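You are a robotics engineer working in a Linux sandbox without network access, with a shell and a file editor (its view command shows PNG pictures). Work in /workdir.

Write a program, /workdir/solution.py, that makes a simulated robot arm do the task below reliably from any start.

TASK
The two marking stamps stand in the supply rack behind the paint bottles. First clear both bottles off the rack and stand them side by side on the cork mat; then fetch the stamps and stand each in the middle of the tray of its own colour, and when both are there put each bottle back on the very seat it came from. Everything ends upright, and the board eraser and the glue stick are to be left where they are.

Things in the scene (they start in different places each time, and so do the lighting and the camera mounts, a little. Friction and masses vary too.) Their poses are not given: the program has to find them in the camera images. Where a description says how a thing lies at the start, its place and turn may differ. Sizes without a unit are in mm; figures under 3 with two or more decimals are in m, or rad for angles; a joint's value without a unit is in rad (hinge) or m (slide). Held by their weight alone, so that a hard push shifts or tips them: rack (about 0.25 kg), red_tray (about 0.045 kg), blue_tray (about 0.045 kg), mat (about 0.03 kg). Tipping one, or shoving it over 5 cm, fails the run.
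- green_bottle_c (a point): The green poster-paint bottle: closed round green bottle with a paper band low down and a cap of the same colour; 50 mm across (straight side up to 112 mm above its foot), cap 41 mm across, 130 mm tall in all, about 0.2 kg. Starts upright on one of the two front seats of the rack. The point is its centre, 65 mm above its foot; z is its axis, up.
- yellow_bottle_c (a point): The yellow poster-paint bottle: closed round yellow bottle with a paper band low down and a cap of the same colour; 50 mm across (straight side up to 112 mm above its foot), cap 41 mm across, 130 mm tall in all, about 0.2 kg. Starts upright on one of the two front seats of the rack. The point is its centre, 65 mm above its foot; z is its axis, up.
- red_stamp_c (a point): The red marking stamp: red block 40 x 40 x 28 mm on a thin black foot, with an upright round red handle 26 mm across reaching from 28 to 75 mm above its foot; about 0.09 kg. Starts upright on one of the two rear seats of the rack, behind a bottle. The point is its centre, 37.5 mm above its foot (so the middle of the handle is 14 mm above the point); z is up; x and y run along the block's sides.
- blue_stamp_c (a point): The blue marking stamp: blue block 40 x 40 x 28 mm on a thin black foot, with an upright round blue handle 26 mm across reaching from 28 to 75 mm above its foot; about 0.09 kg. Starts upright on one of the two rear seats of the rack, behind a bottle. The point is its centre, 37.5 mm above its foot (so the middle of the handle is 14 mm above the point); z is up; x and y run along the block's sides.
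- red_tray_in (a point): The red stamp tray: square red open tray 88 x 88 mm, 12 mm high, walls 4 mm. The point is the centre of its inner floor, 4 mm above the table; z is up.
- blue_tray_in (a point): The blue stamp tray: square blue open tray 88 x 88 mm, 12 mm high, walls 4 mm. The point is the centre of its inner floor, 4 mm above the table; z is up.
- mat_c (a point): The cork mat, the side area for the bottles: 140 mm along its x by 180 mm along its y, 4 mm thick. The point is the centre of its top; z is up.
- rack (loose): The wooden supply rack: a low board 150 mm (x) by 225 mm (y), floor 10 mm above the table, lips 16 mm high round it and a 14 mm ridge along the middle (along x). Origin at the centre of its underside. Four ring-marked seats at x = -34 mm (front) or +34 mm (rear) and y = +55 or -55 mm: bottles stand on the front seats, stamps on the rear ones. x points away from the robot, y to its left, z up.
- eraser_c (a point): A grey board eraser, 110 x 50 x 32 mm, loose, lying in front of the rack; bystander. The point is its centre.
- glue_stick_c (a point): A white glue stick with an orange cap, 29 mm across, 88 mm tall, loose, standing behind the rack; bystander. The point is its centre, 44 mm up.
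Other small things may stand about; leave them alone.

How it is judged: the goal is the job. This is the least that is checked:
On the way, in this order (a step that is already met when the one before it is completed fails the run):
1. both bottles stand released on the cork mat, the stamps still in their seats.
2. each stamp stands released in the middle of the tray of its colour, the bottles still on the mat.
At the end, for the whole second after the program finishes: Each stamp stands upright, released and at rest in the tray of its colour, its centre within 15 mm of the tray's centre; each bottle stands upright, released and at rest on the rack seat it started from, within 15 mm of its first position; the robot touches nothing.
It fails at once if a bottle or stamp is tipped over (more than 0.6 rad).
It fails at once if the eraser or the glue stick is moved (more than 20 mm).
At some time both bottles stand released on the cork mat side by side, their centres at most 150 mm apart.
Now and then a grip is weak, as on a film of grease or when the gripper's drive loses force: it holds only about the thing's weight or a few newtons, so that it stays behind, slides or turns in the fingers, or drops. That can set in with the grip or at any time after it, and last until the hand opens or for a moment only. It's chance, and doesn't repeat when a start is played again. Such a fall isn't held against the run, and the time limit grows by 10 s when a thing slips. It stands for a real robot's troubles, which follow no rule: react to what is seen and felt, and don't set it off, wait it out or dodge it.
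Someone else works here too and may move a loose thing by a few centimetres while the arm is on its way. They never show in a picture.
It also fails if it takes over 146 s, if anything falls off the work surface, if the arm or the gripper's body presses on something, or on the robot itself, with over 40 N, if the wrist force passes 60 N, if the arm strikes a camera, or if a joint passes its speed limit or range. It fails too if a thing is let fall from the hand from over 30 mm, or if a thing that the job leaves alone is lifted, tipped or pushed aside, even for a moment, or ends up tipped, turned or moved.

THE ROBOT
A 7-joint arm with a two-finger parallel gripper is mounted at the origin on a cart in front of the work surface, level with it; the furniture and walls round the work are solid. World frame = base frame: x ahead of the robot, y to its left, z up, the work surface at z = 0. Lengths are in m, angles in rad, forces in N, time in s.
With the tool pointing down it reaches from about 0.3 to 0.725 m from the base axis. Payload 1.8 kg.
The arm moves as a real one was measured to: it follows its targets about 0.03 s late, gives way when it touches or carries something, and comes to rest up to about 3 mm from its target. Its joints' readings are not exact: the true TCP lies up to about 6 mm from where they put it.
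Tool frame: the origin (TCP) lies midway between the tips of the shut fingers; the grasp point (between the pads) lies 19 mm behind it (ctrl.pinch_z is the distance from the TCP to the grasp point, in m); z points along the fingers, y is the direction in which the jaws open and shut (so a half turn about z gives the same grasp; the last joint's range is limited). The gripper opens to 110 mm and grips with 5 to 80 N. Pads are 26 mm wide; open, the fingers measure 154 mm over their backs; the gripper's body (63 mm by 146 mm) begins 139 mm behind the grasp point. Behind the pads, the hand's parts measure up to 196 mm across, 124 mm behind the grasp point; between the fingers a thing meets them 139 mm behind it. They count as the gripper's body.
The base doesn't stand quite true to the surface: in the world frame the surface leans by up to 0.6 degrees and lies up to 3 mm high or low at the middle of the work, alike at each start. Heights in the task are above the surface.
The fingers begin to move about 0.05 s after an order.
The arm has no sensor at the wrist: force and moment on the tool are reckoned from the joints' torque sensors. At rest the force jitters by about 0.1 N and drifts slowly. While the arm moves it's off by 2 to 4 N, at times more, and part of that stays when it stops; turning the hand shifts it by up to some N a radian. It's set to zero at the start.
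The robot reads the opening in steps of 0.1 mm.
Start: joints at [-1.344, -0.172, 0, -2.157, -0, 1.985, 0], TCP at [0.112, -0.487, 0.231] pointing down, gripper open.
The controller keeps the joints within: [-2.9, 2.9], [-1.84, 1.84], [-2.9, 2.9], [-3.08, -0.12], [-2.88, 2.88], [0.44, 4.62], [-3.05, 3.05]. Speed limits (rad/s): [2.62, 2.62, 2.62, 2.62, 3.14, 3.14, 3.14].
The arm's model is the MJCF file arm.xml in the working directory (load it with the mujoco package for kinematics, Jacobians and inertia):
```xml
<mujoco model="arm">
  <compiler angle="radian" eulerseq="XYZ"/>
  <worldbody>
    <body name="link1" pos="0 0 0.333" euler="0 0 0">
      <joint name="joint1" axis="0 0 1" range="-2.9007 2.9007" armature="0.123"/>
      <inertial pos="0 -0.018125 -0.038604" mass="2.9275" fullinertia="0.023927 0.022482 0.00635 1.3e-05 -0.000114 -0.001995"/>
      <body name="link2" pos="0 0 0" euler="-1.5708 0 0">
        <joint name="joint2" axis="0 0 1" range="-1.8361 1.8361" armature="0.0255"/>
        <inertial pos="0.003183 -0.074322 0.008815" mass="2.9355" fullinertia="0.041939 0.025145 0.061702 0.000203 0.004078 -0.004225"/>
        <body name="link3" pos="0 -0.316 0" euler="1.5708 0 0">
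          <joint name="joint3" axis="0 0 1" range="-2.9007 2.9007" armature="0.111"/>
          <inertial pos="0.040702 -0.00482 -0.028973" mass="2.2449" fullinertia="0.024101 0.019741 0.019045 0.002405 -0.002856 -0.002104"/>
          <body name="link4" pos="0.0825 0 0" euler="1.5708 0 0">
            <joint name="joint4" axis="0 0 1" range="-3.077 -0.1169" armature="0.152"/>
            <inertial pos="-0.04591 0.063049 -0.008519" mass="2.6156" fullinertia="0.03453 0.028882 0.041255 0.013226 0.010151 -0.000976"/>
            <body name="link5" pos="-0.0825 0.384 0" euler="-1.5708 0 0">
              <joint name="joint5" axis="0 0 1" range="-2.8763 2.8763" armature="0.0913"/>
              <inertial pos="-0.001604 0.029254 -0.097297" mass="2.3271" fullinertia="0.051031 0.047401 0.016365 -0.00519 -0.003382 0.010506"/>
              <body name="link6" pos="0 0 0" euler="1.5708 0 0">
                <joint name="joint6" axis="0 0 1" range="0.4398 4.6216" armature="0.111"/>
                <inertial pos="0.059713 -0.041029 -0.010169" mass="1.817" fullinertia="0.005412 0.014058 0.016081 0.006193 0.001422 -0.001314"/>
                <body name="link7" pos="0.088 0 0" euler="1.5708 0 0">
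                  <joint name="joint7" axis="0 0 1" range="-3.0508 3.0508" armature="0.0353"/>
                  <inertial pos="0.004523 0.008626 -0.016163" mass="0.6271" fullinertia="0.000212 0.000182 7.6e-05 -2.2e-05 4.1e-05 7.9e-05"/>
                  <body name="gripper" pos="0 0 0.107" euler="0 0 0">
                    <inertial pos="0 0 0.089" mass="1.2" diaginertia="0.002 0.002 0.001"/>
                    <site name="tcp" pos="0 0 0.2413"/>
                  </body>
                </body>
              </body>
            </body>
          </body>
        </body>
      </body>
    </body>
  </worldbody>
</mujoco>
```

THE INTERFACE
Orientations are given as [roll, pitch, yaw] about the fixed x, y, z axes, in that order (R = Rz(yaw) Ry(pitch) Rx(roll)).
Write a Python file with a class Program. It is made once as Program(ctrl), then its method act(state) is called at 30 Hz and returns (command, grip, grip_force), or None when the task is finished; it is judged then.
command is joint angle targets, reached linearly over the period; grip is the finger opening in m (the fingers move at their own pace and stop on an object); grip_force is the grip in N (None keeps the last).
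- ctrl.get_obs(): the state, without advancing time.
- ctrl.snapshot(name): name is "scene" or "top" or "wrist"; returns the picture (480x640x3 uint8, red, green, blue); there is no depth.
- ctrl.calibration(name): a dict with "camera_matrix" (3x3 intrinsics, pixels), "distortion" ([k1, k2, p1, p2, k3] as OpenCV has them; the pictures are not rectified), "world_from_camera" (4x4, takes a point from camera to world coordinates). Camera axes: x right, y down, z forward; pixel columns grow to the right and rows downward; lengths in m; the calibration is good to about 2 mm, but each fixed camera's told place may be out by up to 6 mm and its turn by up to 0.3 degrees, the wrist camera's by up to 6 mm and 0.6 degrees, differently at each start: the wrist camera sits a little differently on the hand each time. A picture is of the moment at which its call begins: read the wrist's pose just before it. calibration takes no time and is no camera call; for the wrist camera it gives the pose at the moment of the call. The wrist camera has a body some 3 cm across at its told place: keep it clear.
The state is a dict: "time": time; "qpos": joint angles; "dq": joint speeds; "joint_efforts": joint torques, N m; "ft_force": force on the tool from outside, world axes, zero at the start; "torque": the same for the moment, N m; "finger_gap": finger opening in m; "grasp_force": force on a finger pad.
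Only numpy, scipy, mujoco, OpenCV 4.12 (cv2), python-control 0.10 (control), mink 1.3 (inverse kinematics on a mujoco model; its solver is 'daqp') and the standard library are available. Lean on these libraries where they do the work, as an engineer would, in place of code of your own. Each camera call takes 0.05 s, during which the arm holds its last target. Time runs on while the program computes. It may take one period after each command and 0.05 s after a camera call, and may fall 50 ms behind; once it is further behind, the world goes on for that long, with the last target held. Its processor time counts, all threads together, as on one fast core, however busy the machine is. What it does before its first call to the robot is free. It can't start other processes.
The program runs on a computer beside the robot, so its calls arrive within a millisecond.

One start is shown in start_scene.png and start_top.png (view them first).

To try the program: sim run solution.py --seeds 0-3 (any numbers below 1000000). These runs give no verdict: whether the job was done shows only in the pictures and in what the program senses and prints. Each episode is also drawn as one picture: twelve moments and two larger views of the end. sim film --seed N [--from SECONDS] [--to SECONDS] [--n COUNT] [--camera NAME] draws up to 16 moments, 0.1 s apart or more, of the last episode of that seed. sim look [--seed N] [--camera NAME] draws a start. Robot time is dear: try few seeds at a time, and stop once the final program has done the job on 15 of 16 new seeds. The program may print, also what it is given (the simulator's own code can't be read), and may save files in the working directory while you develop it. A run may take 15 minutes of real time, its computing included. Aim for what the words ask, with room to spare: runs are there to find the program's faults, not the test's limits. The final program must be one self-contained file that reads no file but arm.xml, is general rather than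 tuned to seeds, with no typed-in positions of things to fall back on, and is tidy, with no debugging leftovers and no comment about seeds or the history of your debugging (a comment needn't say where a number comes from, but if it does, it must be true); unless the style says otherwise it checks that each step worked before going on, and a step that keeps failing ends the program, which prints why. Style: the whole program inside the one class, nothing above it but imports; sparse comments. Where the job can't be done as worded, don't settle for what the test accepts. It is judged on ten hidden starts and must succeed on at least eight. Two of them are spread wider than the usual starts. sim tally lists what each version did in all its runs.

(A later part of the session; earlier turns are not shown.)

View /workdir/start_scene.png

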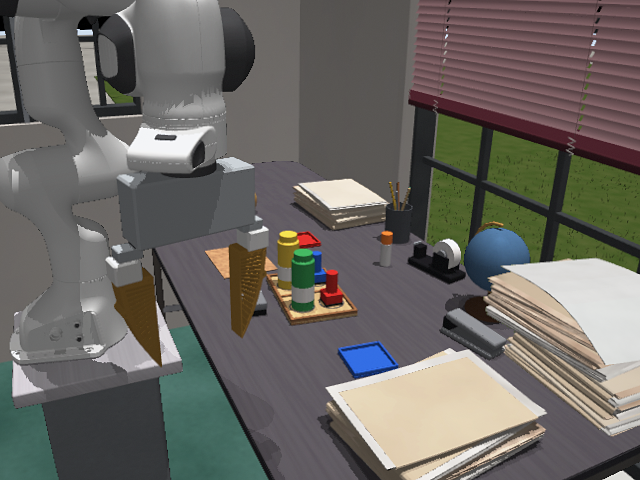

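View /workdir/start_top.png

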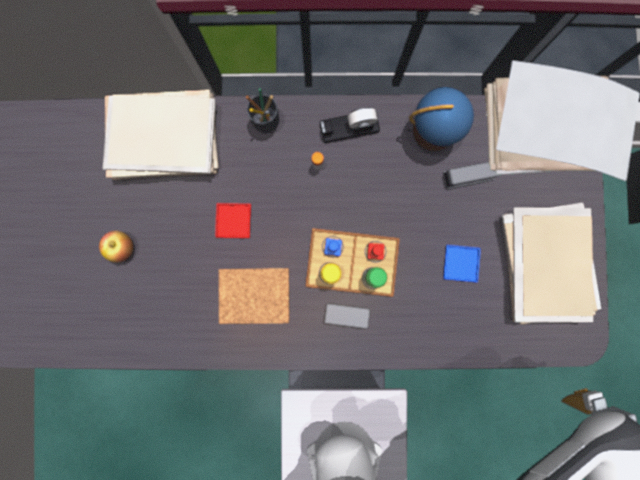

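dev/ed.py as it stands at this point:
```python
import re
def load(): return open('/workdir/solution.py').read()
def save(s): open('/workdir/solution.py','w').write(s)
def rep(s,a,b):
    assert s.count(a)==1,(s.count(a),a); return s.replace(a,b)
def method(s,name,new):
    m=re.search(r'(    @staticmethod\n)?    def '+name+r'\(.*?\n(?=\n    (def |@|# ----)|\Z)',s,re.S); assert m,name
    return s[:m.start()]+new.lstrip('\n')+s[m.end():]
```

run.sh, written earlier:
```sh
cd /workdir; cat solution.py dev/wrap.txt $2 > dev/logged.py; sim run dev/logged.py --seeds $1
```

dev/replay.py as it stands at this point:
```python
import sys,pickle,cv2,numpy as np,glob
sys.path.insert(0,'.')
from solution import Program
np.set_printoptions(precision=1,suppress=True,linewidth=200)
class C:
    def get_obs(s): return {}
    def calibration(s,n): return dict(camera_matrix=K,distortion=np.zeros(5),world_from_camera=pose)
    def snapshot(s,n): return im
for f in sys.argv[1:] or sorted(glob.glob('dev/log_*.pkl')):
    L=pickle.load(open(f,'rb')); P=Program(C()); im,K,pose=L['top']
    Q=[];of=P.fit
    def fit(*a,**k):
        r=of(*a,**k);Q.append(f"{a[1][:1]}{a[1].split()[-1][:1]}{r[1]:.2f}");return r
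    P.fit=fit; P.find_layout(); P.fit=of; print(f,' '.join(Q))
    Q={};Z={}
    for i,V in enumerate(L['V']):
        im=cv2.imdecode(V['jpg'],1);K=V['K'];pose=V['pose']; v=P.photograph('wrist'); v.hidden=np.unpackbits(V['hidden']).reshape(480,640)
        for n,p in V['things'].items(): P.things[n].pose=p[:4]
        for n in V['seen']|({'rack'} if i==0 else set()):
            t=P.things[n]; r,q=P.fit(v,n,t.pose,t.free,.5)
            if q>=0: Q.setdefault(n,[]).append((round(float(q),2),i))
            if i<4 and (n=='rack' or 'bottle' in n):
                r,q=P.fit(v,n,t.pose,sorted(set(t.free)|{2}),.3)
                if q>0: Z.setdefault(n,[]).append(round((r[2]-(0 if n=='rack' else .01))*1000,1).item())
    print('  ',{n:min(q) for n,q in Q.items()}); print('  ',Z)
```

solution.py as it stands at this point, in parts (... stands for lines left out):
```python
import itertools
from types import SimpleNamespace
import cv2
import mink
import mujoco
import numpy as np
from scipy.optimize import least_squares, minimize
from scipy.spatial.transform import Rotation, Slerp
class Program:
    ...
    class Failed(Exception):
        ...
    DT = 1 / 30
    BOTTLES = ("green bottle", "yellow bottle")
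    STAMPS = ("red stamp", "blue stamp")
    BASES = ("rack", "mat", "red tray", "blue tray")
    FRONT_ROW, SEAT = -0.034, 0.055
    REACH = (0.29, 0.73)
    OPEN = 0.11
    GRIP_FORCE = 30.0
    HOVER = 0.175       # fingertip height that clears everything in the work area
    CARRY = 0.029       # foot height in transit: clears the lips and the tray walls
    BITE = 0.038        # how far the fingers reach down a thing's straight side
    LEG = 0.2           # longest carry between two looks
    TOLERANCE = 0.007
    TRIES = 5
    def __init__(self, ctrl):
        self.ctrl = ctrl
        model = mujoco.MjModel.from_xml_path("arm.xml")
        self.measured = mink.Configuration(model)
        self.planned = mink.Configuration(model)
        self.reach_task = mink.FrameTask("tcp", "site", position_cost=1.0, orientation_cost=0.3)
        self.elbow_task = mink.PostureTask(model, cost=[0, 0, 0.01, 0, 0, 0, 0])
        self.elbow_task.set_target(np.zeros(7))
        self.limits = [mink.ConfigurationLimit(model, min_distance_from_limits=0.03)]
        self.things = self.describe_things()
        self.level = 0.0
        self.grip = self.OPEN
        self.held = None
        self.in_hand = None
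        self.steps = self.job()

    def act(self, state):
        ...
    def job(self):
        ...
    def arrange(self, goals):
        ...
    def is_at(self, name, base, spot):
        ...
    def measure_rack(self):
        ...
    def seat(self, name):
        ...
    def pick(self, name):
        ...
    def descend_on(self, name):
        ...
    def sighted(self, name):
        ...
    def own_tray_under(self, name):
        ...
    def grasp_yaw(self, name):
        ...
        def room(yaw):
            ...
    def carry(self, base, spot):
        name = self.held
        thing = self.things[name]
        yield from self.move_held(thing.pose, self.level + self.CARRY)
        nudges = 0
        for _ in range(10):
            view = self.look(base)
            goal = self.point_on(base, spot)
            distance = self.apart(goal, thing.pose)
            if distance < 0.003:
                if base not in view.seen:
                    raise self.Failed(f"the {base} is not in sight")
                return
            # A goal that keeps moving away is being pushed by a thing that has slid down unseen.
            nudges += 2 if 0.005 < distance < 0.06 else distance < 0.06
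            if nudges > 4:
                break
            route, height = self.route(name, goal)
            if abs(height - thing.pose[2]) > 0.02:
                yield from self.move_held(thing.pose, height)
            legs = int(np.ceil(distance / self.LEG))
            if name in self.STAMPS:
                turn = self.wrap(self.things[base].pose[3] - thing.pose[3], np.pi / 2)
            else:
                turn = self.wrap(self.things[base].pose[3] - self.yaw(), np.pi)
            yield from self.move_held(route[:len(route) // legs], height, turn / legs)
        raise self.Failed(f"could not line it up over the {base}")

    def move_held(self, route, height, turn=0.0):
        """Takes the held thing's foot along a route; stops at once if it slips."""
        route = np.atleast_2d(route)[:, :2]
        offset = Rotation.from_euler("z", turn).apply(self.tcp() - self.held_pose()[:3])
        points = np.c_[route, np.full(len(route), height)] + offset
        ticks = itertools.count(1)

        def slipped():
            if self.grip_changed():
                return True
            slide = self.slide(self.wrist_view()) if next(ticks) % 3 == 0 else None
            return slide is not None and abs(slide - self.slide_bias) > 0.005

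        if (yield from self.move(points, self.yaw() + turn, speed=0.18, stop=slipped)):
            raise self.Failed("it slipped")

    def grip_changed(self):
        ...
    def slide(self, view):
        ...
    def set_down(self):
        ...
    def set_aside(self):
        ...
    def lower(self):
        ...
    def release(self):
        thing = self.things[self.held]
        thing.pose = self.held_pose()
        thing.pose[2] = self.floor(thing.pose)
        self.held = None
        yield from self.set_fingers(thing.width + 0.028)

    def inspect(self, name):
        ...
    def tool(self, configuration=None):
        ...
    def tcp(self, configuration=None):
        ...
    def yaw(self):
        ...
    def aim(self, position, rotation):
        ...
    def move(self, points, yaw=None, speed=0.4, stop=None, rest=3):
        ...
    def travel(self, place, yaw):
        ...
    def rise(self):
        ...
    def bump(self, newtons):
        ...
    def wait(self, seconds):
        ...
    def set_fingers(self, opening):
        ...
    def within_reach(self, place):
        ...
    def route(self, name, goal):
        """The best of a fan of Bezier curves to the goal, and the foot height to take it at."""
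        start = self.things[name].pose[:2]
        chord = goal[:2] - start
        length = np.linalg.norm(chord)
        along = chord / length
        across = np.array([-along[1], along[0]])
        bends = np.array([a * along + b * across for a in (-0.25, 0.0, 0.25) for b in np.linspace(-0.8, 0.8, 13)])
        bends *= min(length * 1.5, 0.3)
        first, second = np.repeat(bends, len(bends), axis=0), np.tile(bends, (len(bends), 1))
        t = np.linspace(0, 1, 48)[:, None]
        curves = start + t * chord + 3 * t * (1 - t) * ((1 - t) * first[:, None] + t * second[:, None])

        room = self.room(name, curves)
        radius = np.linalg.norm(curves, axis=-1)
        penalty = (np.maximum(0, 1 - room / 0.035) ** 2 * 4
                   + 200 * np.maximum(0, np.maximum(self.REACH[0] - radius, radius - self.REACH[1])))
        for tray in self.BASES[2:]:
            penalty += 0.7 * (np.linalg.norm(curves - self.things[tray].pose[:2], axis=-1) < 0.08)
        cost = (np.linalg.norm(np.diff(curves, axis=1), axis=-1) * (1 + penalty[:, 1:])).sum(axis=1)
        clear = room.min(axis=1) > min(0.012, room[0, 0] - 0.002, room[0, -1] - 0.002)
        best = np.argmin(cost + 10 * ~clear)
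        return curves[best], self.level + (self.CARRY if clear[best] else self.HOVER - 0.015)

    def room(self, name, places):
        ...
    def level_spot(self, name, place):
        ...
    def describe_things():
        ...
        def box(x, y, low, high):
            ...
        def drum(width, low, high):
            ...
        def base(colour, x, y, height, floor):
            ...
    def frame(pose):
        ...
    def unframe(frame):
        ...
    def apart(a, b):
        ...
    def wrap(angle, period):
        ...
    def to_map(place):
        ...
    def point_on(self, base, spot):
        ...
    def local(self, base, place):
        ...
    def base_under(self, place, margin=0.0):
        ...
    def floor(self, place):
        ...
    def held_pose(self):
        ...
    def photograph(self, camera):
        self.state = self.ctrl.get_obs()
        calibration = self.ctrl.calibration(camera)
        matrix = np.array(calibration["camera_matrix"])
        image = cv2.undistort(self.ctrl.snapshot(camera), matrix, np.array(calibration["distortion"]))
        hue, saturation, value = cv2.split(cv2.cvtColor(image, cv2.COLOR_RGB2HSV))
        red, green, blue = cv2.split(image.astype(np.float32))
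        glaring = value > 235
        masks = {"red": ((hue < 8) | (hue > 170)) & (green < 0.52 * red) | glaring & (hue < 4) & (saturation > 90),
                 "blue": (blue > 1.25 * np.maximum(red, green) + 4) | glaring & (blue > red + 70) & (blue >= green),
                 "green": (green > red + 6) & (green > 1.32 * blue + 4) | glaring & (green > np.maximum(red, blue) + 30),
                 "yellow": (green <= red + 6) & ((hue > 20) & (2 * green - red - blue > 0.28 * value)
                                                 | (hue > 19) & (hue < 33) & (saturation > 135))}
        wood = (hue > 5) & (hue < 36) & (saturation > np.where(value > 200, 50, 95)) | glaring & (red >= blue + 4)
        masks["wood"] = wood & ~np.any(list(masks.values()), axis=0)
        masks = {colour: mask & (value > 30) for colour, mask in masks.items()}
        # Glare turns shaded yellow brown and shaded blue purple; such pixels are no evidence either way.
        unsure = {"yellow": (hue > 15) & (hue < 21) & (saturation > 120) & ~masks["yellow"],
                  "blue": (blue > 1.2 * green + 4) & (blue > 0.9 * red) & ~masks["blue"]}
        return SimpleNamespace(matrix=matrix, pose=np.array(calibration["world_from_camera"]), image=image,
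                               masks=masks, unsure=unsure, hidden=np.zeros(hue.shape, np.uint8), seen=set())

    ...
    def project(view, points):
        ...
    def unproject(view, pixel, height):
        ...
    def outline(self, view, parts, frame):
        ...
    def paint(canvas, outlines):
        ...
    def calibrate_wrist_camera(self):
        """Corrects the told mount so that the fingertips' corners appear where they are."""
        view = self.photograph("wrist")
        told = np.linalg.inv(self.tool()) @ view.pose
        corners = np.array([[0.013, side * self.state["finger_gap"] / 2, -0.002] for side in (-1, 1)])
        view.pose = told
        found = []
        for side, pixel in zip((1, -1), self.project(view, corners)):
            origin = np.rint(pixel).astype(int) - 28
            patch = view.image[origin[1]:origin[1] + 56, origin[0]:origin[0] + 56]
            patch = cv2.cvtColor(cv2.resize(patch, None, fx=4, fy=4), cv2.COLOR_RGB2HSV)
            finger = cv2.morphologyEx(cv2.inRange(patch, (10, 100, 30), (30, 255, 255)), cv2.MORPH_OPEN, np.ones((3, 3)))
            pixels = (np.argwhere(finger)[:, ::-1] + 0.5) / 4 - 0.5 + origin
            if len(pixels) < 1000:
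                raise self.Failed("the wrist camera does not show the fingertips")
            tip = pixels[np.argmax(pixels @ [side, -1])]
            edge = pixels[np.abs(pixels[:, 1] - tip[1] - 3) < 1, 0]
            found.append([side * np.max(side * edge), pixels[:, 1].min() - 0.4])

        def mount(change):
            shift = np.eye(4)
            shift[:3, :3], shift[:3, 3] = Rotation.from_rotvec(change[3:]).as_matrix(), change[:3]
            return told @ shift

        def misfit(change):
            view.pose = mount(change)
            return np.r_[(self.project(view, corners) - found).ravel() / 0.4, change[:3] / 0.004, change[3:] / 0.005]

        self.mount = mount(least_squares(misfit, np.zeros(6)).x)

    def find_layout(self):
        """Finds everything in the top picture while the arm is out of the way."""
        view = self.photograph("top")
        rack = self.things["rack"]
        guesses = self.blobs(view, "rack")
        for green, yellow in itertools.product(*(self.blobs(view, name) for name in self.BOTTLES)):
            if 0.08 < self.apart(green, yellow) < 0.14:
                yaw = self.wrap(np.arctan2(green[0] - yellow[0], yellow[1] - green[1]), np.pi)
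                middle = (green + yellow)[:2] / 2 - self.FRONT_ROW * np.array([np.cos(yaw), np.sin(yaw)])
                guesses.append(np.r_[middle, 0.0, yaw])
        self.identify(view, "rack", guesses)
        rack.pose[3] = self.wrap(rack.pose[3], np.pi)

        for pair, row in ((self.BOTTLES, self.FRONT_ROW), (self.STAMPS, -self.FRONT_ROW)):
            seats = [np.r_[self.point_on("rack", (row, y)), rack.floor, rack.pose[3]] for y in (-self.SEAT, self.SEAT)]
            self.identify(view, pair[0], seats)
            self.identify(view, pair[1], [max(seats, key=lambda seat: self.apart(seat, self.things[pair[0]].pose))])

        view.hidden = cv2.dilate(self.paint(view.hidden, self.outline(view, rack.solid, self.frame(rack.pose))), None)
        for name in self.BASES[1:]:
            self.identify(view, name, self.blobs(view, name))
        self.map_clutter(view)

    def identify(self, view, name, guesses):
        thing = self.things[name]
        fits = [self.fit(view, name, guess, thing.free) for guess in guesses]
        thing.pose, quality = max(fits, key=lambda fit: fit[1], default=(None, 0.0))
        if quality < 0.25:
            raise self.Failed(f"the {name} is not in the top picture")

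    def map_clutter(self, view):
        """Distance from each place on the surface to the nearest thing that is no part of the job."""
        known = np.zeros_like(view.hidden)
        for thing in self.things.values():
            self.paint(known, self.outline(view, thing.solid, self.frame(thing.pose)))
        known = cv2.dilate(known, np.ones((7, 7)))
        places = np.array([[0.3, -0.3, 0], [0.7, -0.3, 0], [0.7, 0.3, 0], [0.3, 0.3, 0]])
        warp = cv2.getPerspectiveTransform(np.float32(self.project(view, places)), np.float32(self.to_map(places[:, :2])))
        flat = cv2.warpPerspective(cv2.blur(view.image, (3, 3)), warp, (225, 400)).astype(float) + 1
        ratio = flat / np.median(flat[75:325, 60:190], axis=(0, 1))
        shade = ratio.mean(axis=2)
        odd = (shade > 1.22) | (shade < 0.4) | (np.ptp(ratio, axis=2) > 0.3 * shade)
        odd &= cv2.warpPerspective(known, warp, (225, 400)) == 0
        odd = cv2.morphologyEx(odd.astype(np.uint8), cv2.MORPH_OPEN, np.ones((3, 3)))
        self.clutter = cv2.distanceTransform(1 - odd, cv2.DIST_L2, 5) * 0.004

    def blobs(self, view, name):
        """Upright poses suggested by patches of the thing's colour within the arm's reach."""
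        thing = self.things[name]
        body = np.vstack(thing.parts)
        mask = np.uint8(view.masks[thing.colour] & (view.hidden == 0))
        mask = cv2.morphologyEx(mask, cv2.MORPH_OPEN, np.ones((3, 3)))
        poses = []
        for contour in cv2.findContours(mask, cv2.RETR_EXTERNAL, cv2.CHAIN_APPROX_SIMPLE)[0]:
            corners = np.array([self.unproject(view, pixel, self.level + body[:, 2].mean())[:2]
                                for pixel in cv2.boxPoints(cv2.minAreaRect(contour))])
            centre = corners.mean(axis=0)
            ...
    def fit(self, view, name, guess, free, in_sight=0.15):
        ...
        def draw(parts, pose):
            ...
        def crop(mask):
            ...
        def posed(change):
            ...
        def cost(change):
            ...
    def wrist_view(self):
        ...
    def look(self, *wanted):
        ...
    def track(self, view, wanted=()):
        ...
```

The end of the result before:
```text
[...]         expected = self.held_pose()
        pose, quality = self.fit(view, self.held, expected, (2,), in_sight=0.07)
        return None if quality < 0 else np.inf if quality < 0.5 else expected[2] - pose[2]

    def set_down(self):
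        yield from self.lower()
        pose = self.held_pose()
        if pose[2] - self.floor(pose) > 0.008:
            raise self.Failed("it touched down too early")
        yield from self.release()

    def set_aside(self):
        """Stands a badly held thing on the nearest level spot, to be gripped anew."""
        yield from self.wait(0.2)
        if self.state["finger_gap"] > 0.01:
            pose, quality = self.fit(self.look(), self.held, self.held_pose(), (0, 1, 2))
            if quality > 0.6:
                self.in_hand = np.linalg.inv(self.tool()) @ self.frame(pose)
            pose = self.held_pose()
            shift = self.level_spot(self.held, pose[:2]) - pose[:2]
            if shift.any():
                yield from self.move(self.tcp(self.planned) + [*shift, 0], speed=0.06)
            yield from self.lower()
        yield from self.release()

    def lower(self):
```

```bash
cd /workdir; python - <<'E'
import sys; sys.path.insert(0,'dev')
from ed import *
s=load()
s=rep(s,'''        yield from self.move_held(thing.pose, self.level + self.CARRY)
        nudges = 0
''','''        height, nudges = self.level + self.CARRY, 0
        yield from self.move_held(thing.pose, height)
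''')
s=rep(s,'''            route, height = self.route(name, goal)
            if abs(height - thing.pose[2]) > 0.02:
                yield from self.move_held(thing.pose, height)
''','''            route, clear = self.route(name, goal)
            if not clear:
                height = self.level + self.HOVER - 0.015
                yield from self.move_held(thing.pose, height)
''')
s=rep(s,"return curves[best], self.level + (self.CARRY if clear[best] else self.HOVER - 0.015)","return curves[best], clear[best]")
s=rep(s,"and the foot height to take it at.","and whether it keeps clear of everything.")
s=rep(s,'''        offset = Rotation.from_euler("z", turn).apply(self.tcp() - self.held_pose()[:3])
''','''        offset = Rotation.from_euler("z", turn).apply(self.tcp(self.planned) - self.held_pose()[:3])
''')
s=rep(s,'''        self.held = None
        self.in_hand = None
''','''        self.state = self.mount = self.clutter = self.map_shift = None
        self.held = self.in_hand = self.held_gap = self.slide_bias = None
''')
save(s)
w=open('dev/wrap.txt').read()
w=w.replace("round(h,3),","h,").replace("if h>.1 or m<.014","if not h or m<.011").replace("h {h:.3f}","clear {h}")
open('dev/wrap.txt','w').write(w)
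import pickle,glob,cv2,numpy as np
I=[]
for f in sorted(glob.glob('dev/log_*.pkl'))[:12]:
    L=pickle.load(open(f,'rb')); im,K,T=L['top']
    pl=np.array([[0.3,-0.3,0],[0.7,-0.3,0],[0.7,0.3,0],[0.3,0.3,0]]); l=(pl-T[:3,3])@T[:3,:3]; px=l[:,:2]/l[:,2:]*K.diagonal()[:2]+K[:2,2]
    fl=cv2.warpPerspective(im,cv2.getPerspectiveTransform(np.float32(px),np.float32((pl[:,:2]+[0,.8])/.004)),(225,400)); m=L['clutter']==0
    fl[m]=fl[m]*.5+np.array([128,0,128]); I.append(cv2.resize(fl.transpose(1,0,2)[::-1,::-1][:180],None,fx=1.6,fy=1.6))
cv2.imwrite('m.png',np.vstack([np.hstack(I[i:i+3]) for i in range(0,12,3)])[...,::-1])
E
```

View /workdir/m.png

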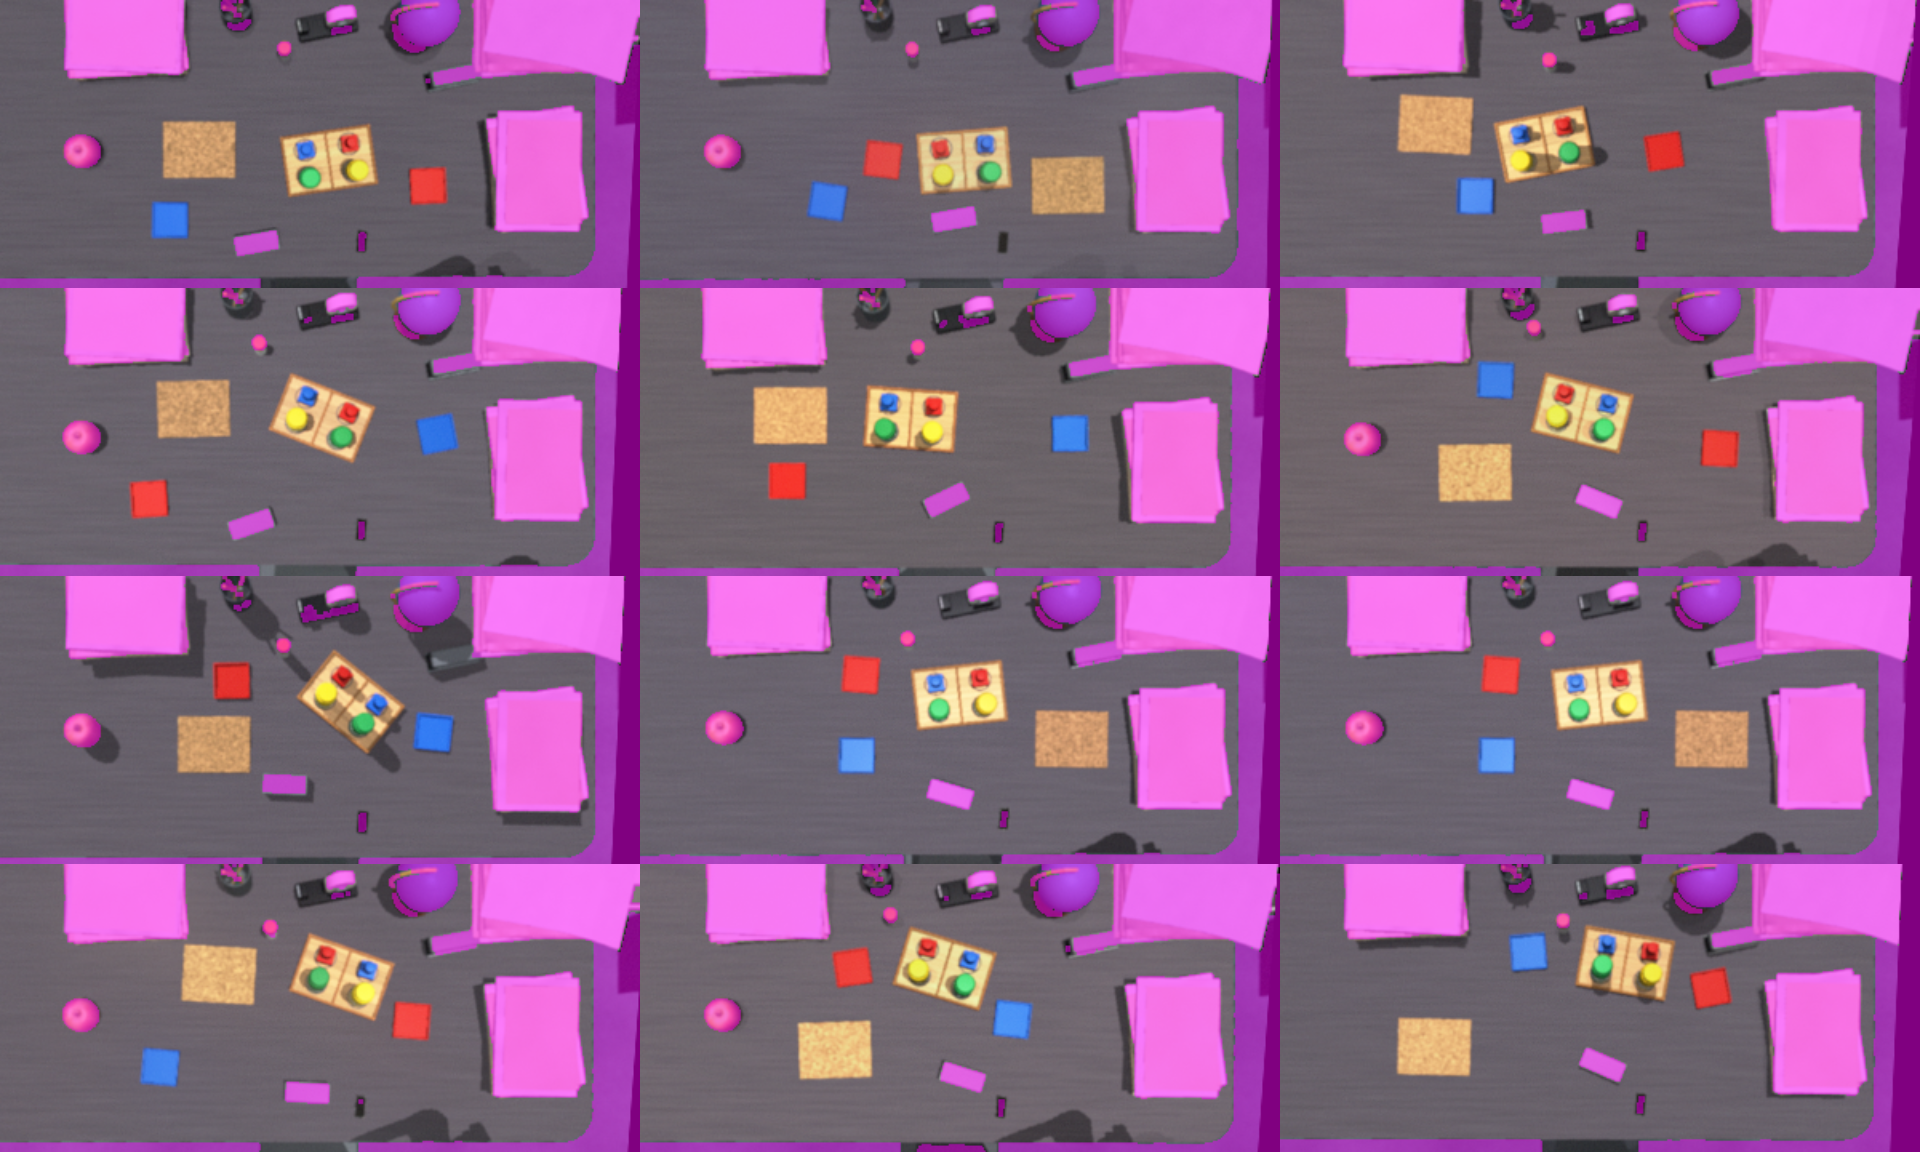

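```bash
cd /workdir; python - <<'E'
import sys; sys.path.insert(0,'dev')
from ed import *
s=load()
s=method(s,'map_clutter','''
    def map_clutter(self, view):
        """Distance from each place on the surface to the nearest thing that is no part of the job."""
        def flatten(image, height):
            places = np.array([[0.3, -0.3], [0.7, -0.3], [0.7, 0.3], [0.3, 0.3]])
            pixels = self.project(view, np.c_[places, np.full(4, height)])
            warp = cv2.getPerspectiveTransform(np.float32(pixels), np.float32(self.to_map(places)))
            return cv2.warpPerspective(image, warp, (225, 400))

        known = np.zeros_like(view.hidden)
        for thing in self.things.values():
            self.paint(known, self.outline(view, thing.solid, self.frame(thing.pose)))
        surface = np.median(flatten(view.image, 0.0)[75:325, 60:190], axis=(0, 1))
        ratio = cv2.blur(view.image, (3, 3)) / surface
        shade = ratio.mean(axis=2)
        odd = (shade > 1.22) | (shade < 0.44) | (np.ptp(ratio, axis=2) > 0.3 * shade)
        odd = np.uint8(odd & (cv2.dilate(known, np.ones((7, 7))) == 0))
        odd = cv2.morphologyEx(odd, cv2.MORPH_OPEN, np.ones((4, 4)))
        # What is seen may be the top of something tall, which then stands nearer to the camera.
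        taken = np.max([flatten(odd, height) for height in (0.0, 0.045, 0.09)], axis=0)
        self.clutter = cv2.distanceTransform(1 - taken, cv2.DIST_L2, 5) * 0.004
''')
s=s.replace("MORPH_OPEN, np.ones((4, 4))","MORPH_OPEN, np.ones((3, 3))")
save(s)
E
cat >> dev/layout.py <<'E'
E
python - <<'E'
import sys,pickle,cv2,numpy as np,glob
sys.path.insert(0,'.')
from solution import Program
class C:
    def get_obs(s): return {}
    def calibration(s,n): return dict(camera_matrix=K,distortion=np.zeros(5),world_from_camera=T)
    def snapshot(s,n): return im
I=[]
for f in sorted(glob.glob('dev/log_*.pkl'))[:12]:
    im,K,T=pickle.load(open(f,'rb'))['top']; P=Program(C()); P.find_layout()
    pl=np.array([[0.3,-0.3,0],[0.7,-0.3,0],[0.7,0.3,0],[0.3,0.3,0]]); l=(pl-T[:3,3])@T[:3,:3]; px=l[:,:2]/l[:,2:]*K.diagonal()[:2]+K[:2,2]
    fl=cv2.warpPerspective(im,cv2.getPerspectiveTransform(np.float32(px),np.float32((pl[:,:2]+[0,.8])/.004)),(225,400)); m=P.clutter==0
    fl[m]=fl[m]*.5+np.array([128,0,128]); I.append(cv2.resize(fl.transpose(1,0,2)[::-1,::-1][:180],None,fx=1.6,fy=1.6))
cv2.imwrite('m.png',np.vstack([np.hstack(I[i:i+3]) for i in range(0,12,3)])[...,::-1])
E
bash dev/run.sh 12-15
```

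View /workdir/m.png

```text
seed 12: ran (76.87 s, 0.22 s of it while the program computed)
  peaks (forces smoothed over 0.04 s; joint_speed as a share of its limit): {'wrist_N': 6.06, 'joint_speed': 0.5}
  printed:
    Done: stamps in their trays, bottles back on their seats.
    log 0.5809 [-1.8  0.2  3.2] level 0.0003 [('gb', 'rack', [-34.0, -53.7]), ('yb', 'rack', [-33.5, 57.2]), ('rs', 'red tray', [0.1, 0.1]), ('bs', 'blue tray', [-2.2, -0.2])]
seed 13: ran (76.04 s, 0.23 s of it while the program computed)
  peaks (forces smoothed over 0.04 s; joint_speed as a share of its limit): {'wrist_N': 5.68, 'joint_speed': 0.54}; upsets: ['mat was moved 32 mm at 3.2 s']
  printed:
       [3.3 look 1 jump mat 33]
    Done: stamps in their trays, bottles back on their seats.
    log 0.5751 [-0.3 -3.7  1.3] level 0.0009 [('gb', 'rack', [-33.8, -53.3]), ('yb', 'rack', [-33.8, 55.5]), ('rs', 'red tray', [-1.0, 3.0]), ('bs', 'blue tray', [0.3, 0.0])]
seed 14: ran (84.48 s, 0.17 s of it while the program computed)
  peaks (forces smoothed over 0.04 s; joint_speed as a share of its limit): {'wrist_N': 6.3, 'joint_speed': 0.47}
  printed:
    Done: stamps in their trays, bottles back on their seats.
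    log 0.5461 [ 2.3 -1.6 -0.7] level 0.0007 [('gb', 'rack', [-35.0, -53.1]), ('yb', 'rack', [-34.1, 57.1]), ('rs', 'red tray', [-1.0, 1.9]), ('bs', 'blue tray', [-0.4, -1.1])]
seed 15: ran (83.65 s, 0.2 s of it while the program computed)
  peaks (forces smoothed over 0.04 s; joint_speed as a share of its limit): {'wrist_N': 6.01, 'joint_speed': 0.49}
  printed:
    Done: stamps in their trays, bottles back on their seats.
    log 0.4717 [-0.1  4.7  3.2] level -0.0016 [('gb', 'rack', [-32.3, -54.2]), ('yb', 'rack', [-32.8, 55.7]), ('rs', 'red tray', [-0.4, -0.9]), ('bs', 'blue tray', [-0.3, -0.2])]
seed 12 drawn, picture: /workdir/pics/film_19_12.png
seed 13 drawn, picture: /workdir/pics/film_19_13.png
seed 14 drawn, picture: /workdir/pics/film_19_14.png
seed 15 drawn, picture: /workdir/pics/film_19_15.png
4 run
```

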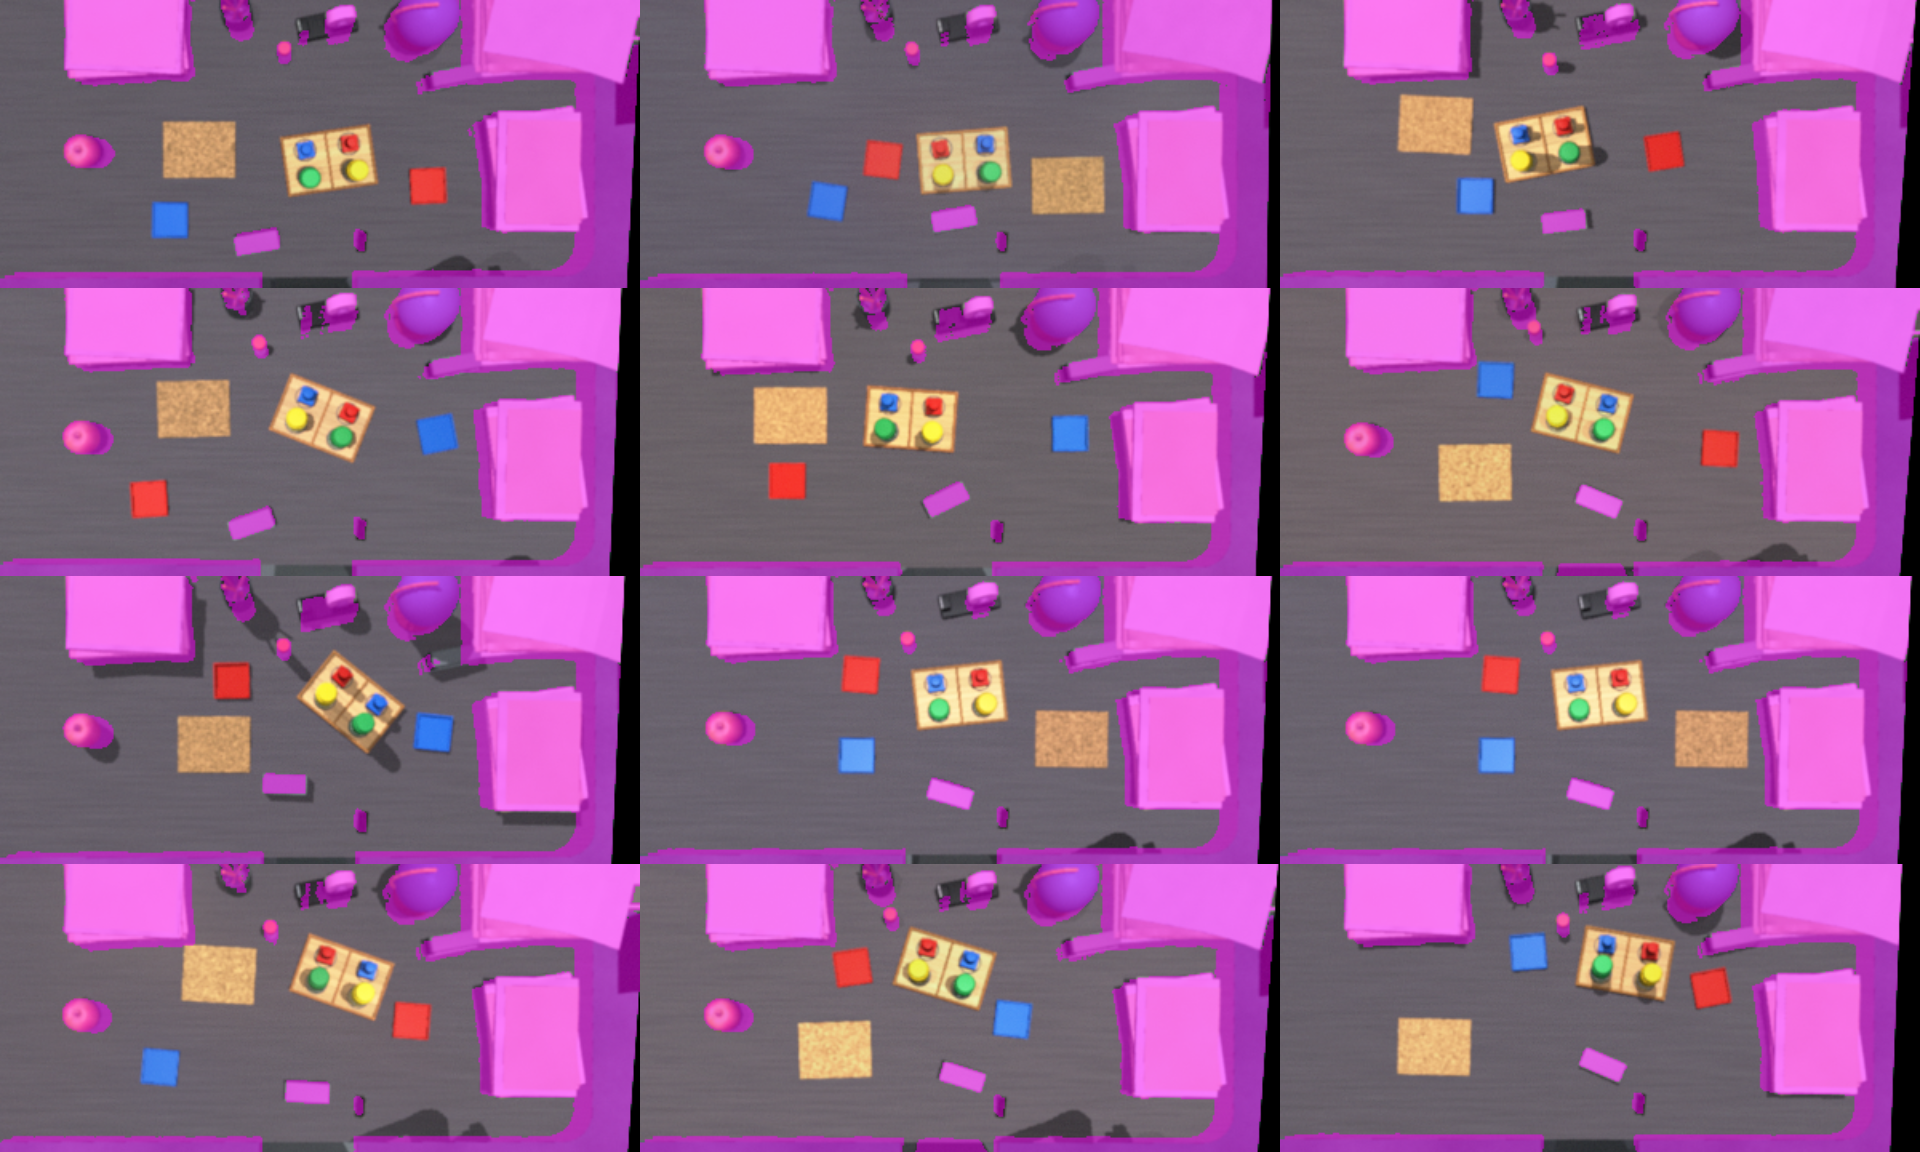

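```bash
cd /workdir; python - <<'E'
import sys,pickle,cv2,numpy as np,glob
sys.path.insert(0,'dev')
from ed import *
s=load()
s=rep(s,'''        for name in self.BASES[1:]:
''','''        view.masks["wood"] &= view.saturation > 80      # cork, as against beige paper
        for name in self.BASES[1:]:
''')
s=rep(s,'''image=image,
                               masks=masks, unsure=unsure, hidden=np.zeros(hue.shape, np.uint8), seen=set())''','''image=image,
                               saturation=saturation, masks=masks, unsure=unsure,
                               hidden=np.zeros(hue.shape, np.uint8), seen=set())''')
save(s)
sys.path.insert(0,'.')
from solution import Program
class C:
    def get_obs(s): return {}
    def calibration(s,n): return dict(camera_matrix=K,distortion=np.zeros(5),world_from_camera=T)
    def snapshot(s,n): return im
for f in sorted(glob.glob('dev/log_*.pkl')):
    im,K,T=pickle.load(open(f,'rb'))['top']; P=Program(C()); P.find_layout(); v=P.photograph('top'); m=P.things['mat']
    k=cv2.erode(P.paint(v.hidden,P.outline(v,m.parts,P.frame(m.pose))),np.ones((5,5)))>0
    print(f,np.percentile(v.saturation[k],[2,50]),np.percentile(v.saturation[230:300,535:575],98),m.pose.round(3))
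E
cat > dev/inject2.txt <<'E'

Logged=Program
class Program(Logged):
    # own test: stale beliefs stand in for things that were moved; some routes are declared blocked
    def __init__(s,c):
        super().__init__(c); s.rng=np.random.default_rng(); s.n=0
    def off(s,n,r):
        a=s.rng.uniform(0,6.28); s.things[n].pose=s.things[n].pose+[r*np.cos(a),r*np.sin(a),0,0]; print(f"   STALE {s.state['time']:.1f} {n}")
    def pick(s,n):
        s.n+=1; s.once=True; s.off(n,.035); yield from super().pick(n)
    def route(s,n,g):
        r,c=super().route(n,g); return r,c and s.n not in (2,3)
    def look(s,*a):
        if s.held and a and s.once and s.apart(s.things[a[0]].pose,s.tcp())<.07 and s.n not in (2,3): s.once=False; s.off(a[0],.035)
        return super().look(*a)
E
bash dev/run.sh 16 dev/inject2.txt
```

```text
dev/log_0.4717.pkl [114. 122.] 36.0 [ 0.329  0.387  0.    -0.035]
dev/log_0.4962.pkl [117. 122.] 53.0 [ 0.523  0.3    0.    -0.001]
dev/log_0.4989.pkl [118. 122.] 45.0 [ 0.434 -0.27   0.     0.008]
dev/log_0.5356.pkl [123. 128.] 56.0 [ 0.586  0.408  0.    -0.048]
dev/log_0.5461.pkl [118. 125.] 50.0 [ 0.468 -0.295  0.     0.072]
dev/log_0.5732.pkl [116. 120.] 50.0 [0.595 0.313 0.    0.023]
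dev/log_0.5751.pkl [112. 118.] 46.0 [ 0.642  0.217  0.    -0.049]
dev/log_0.5779.pkl [122. 129.] 59.0 [0.579 0.421 0.    0.001]
dev/log_0.5809.pkl [105. 115.] 44.0 [ 0.547 -0.148  0.     0.043]
dev/log_0.5882.pkl [113. 125.] 53.0 [0.437 0.309 0.    0.013]
dev/log_0.5935.pkl [119. 123.] 52.0 [ 0.477  0.262  0.    -0.006]
dev/log_0.5985.pkl [116. 120.] 45.0 [ 0.49  -0.281  0.    -0.026]
dev/log_0.6016.pkl [116. 120.] 45.0 [ 0.49  -0.281  0.    -0.026]
dev/log_0.6189.pkl [113. 120.] 50.0 [ 0.621  0.25   0.    -0.054]
dev/log_0.6402.pkl [101. 116.] 42.0 [0.433 0.309 0.    0.028]
dev/log_0.6469.pkl [111. 120.] 51.0 [ 0.441  0.411  0.    -0.024]
dev/log_0.6621.pkl [118. 125.] 40.0 [ 0.437  0.384  0.    -0.004]
seed 16: ran (104.91 s, 0.21 s of it while the program computed)
  peaks (forces smoothed over 0.04 s; joint_speed as a share of its limit): {'wrist_N': 5.46, 'joint_speed': 0.53}; upsets: ['mat was moved 20 mm at 8.1 s']
  printed:
       STALE 2.5 yellow bottle
       [3.5 look 1 jump yellow bottle 35]
       [10.1 look 6 jump mat 22]
       STALE 12.1 mat
       [12.1 look 7 jump mat 35]
       STALE 14.9 green bottle
       [16.7 look 9 jump green bottle 35]
       STALE 33.2 red stamp
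       [34.9 look 17 jump red stamp 40]
       STALE 56.3 blue stamp
       [57.3 look 28 jump blue stamp 36]
       STALE 68.9 blue tray
       [68.9 look 36 jump blue tray 34]
       STALE 75.1 green bottle
       [77.9 look 40 jump green bottle 36]
       STALE 87.0 rack
       [87.0 look 46 jump rack 34]
       STALE 89.5 yellow bottle
       [91.3 look 48 jump yellow bottle 34]
       STALE 101.0 rack
       [101.0 look 55 jump rack 34]
    Done: stamps in their trays, bottles back on their seats.
    log 0.6072 [3.2 0.2 1.8] level 0.0009 [('gb', 'rack', [-33.3, -54.3]), ('yb', 'rack', [-32.1, 56.2]), ('rs', 'red tray', [1.2, -0.3]), ('bs', 'blue tray', [0.8, -1.4])]
seed 16 drawn, picture: /workdir/pics/film_20_16.png
1 run
```

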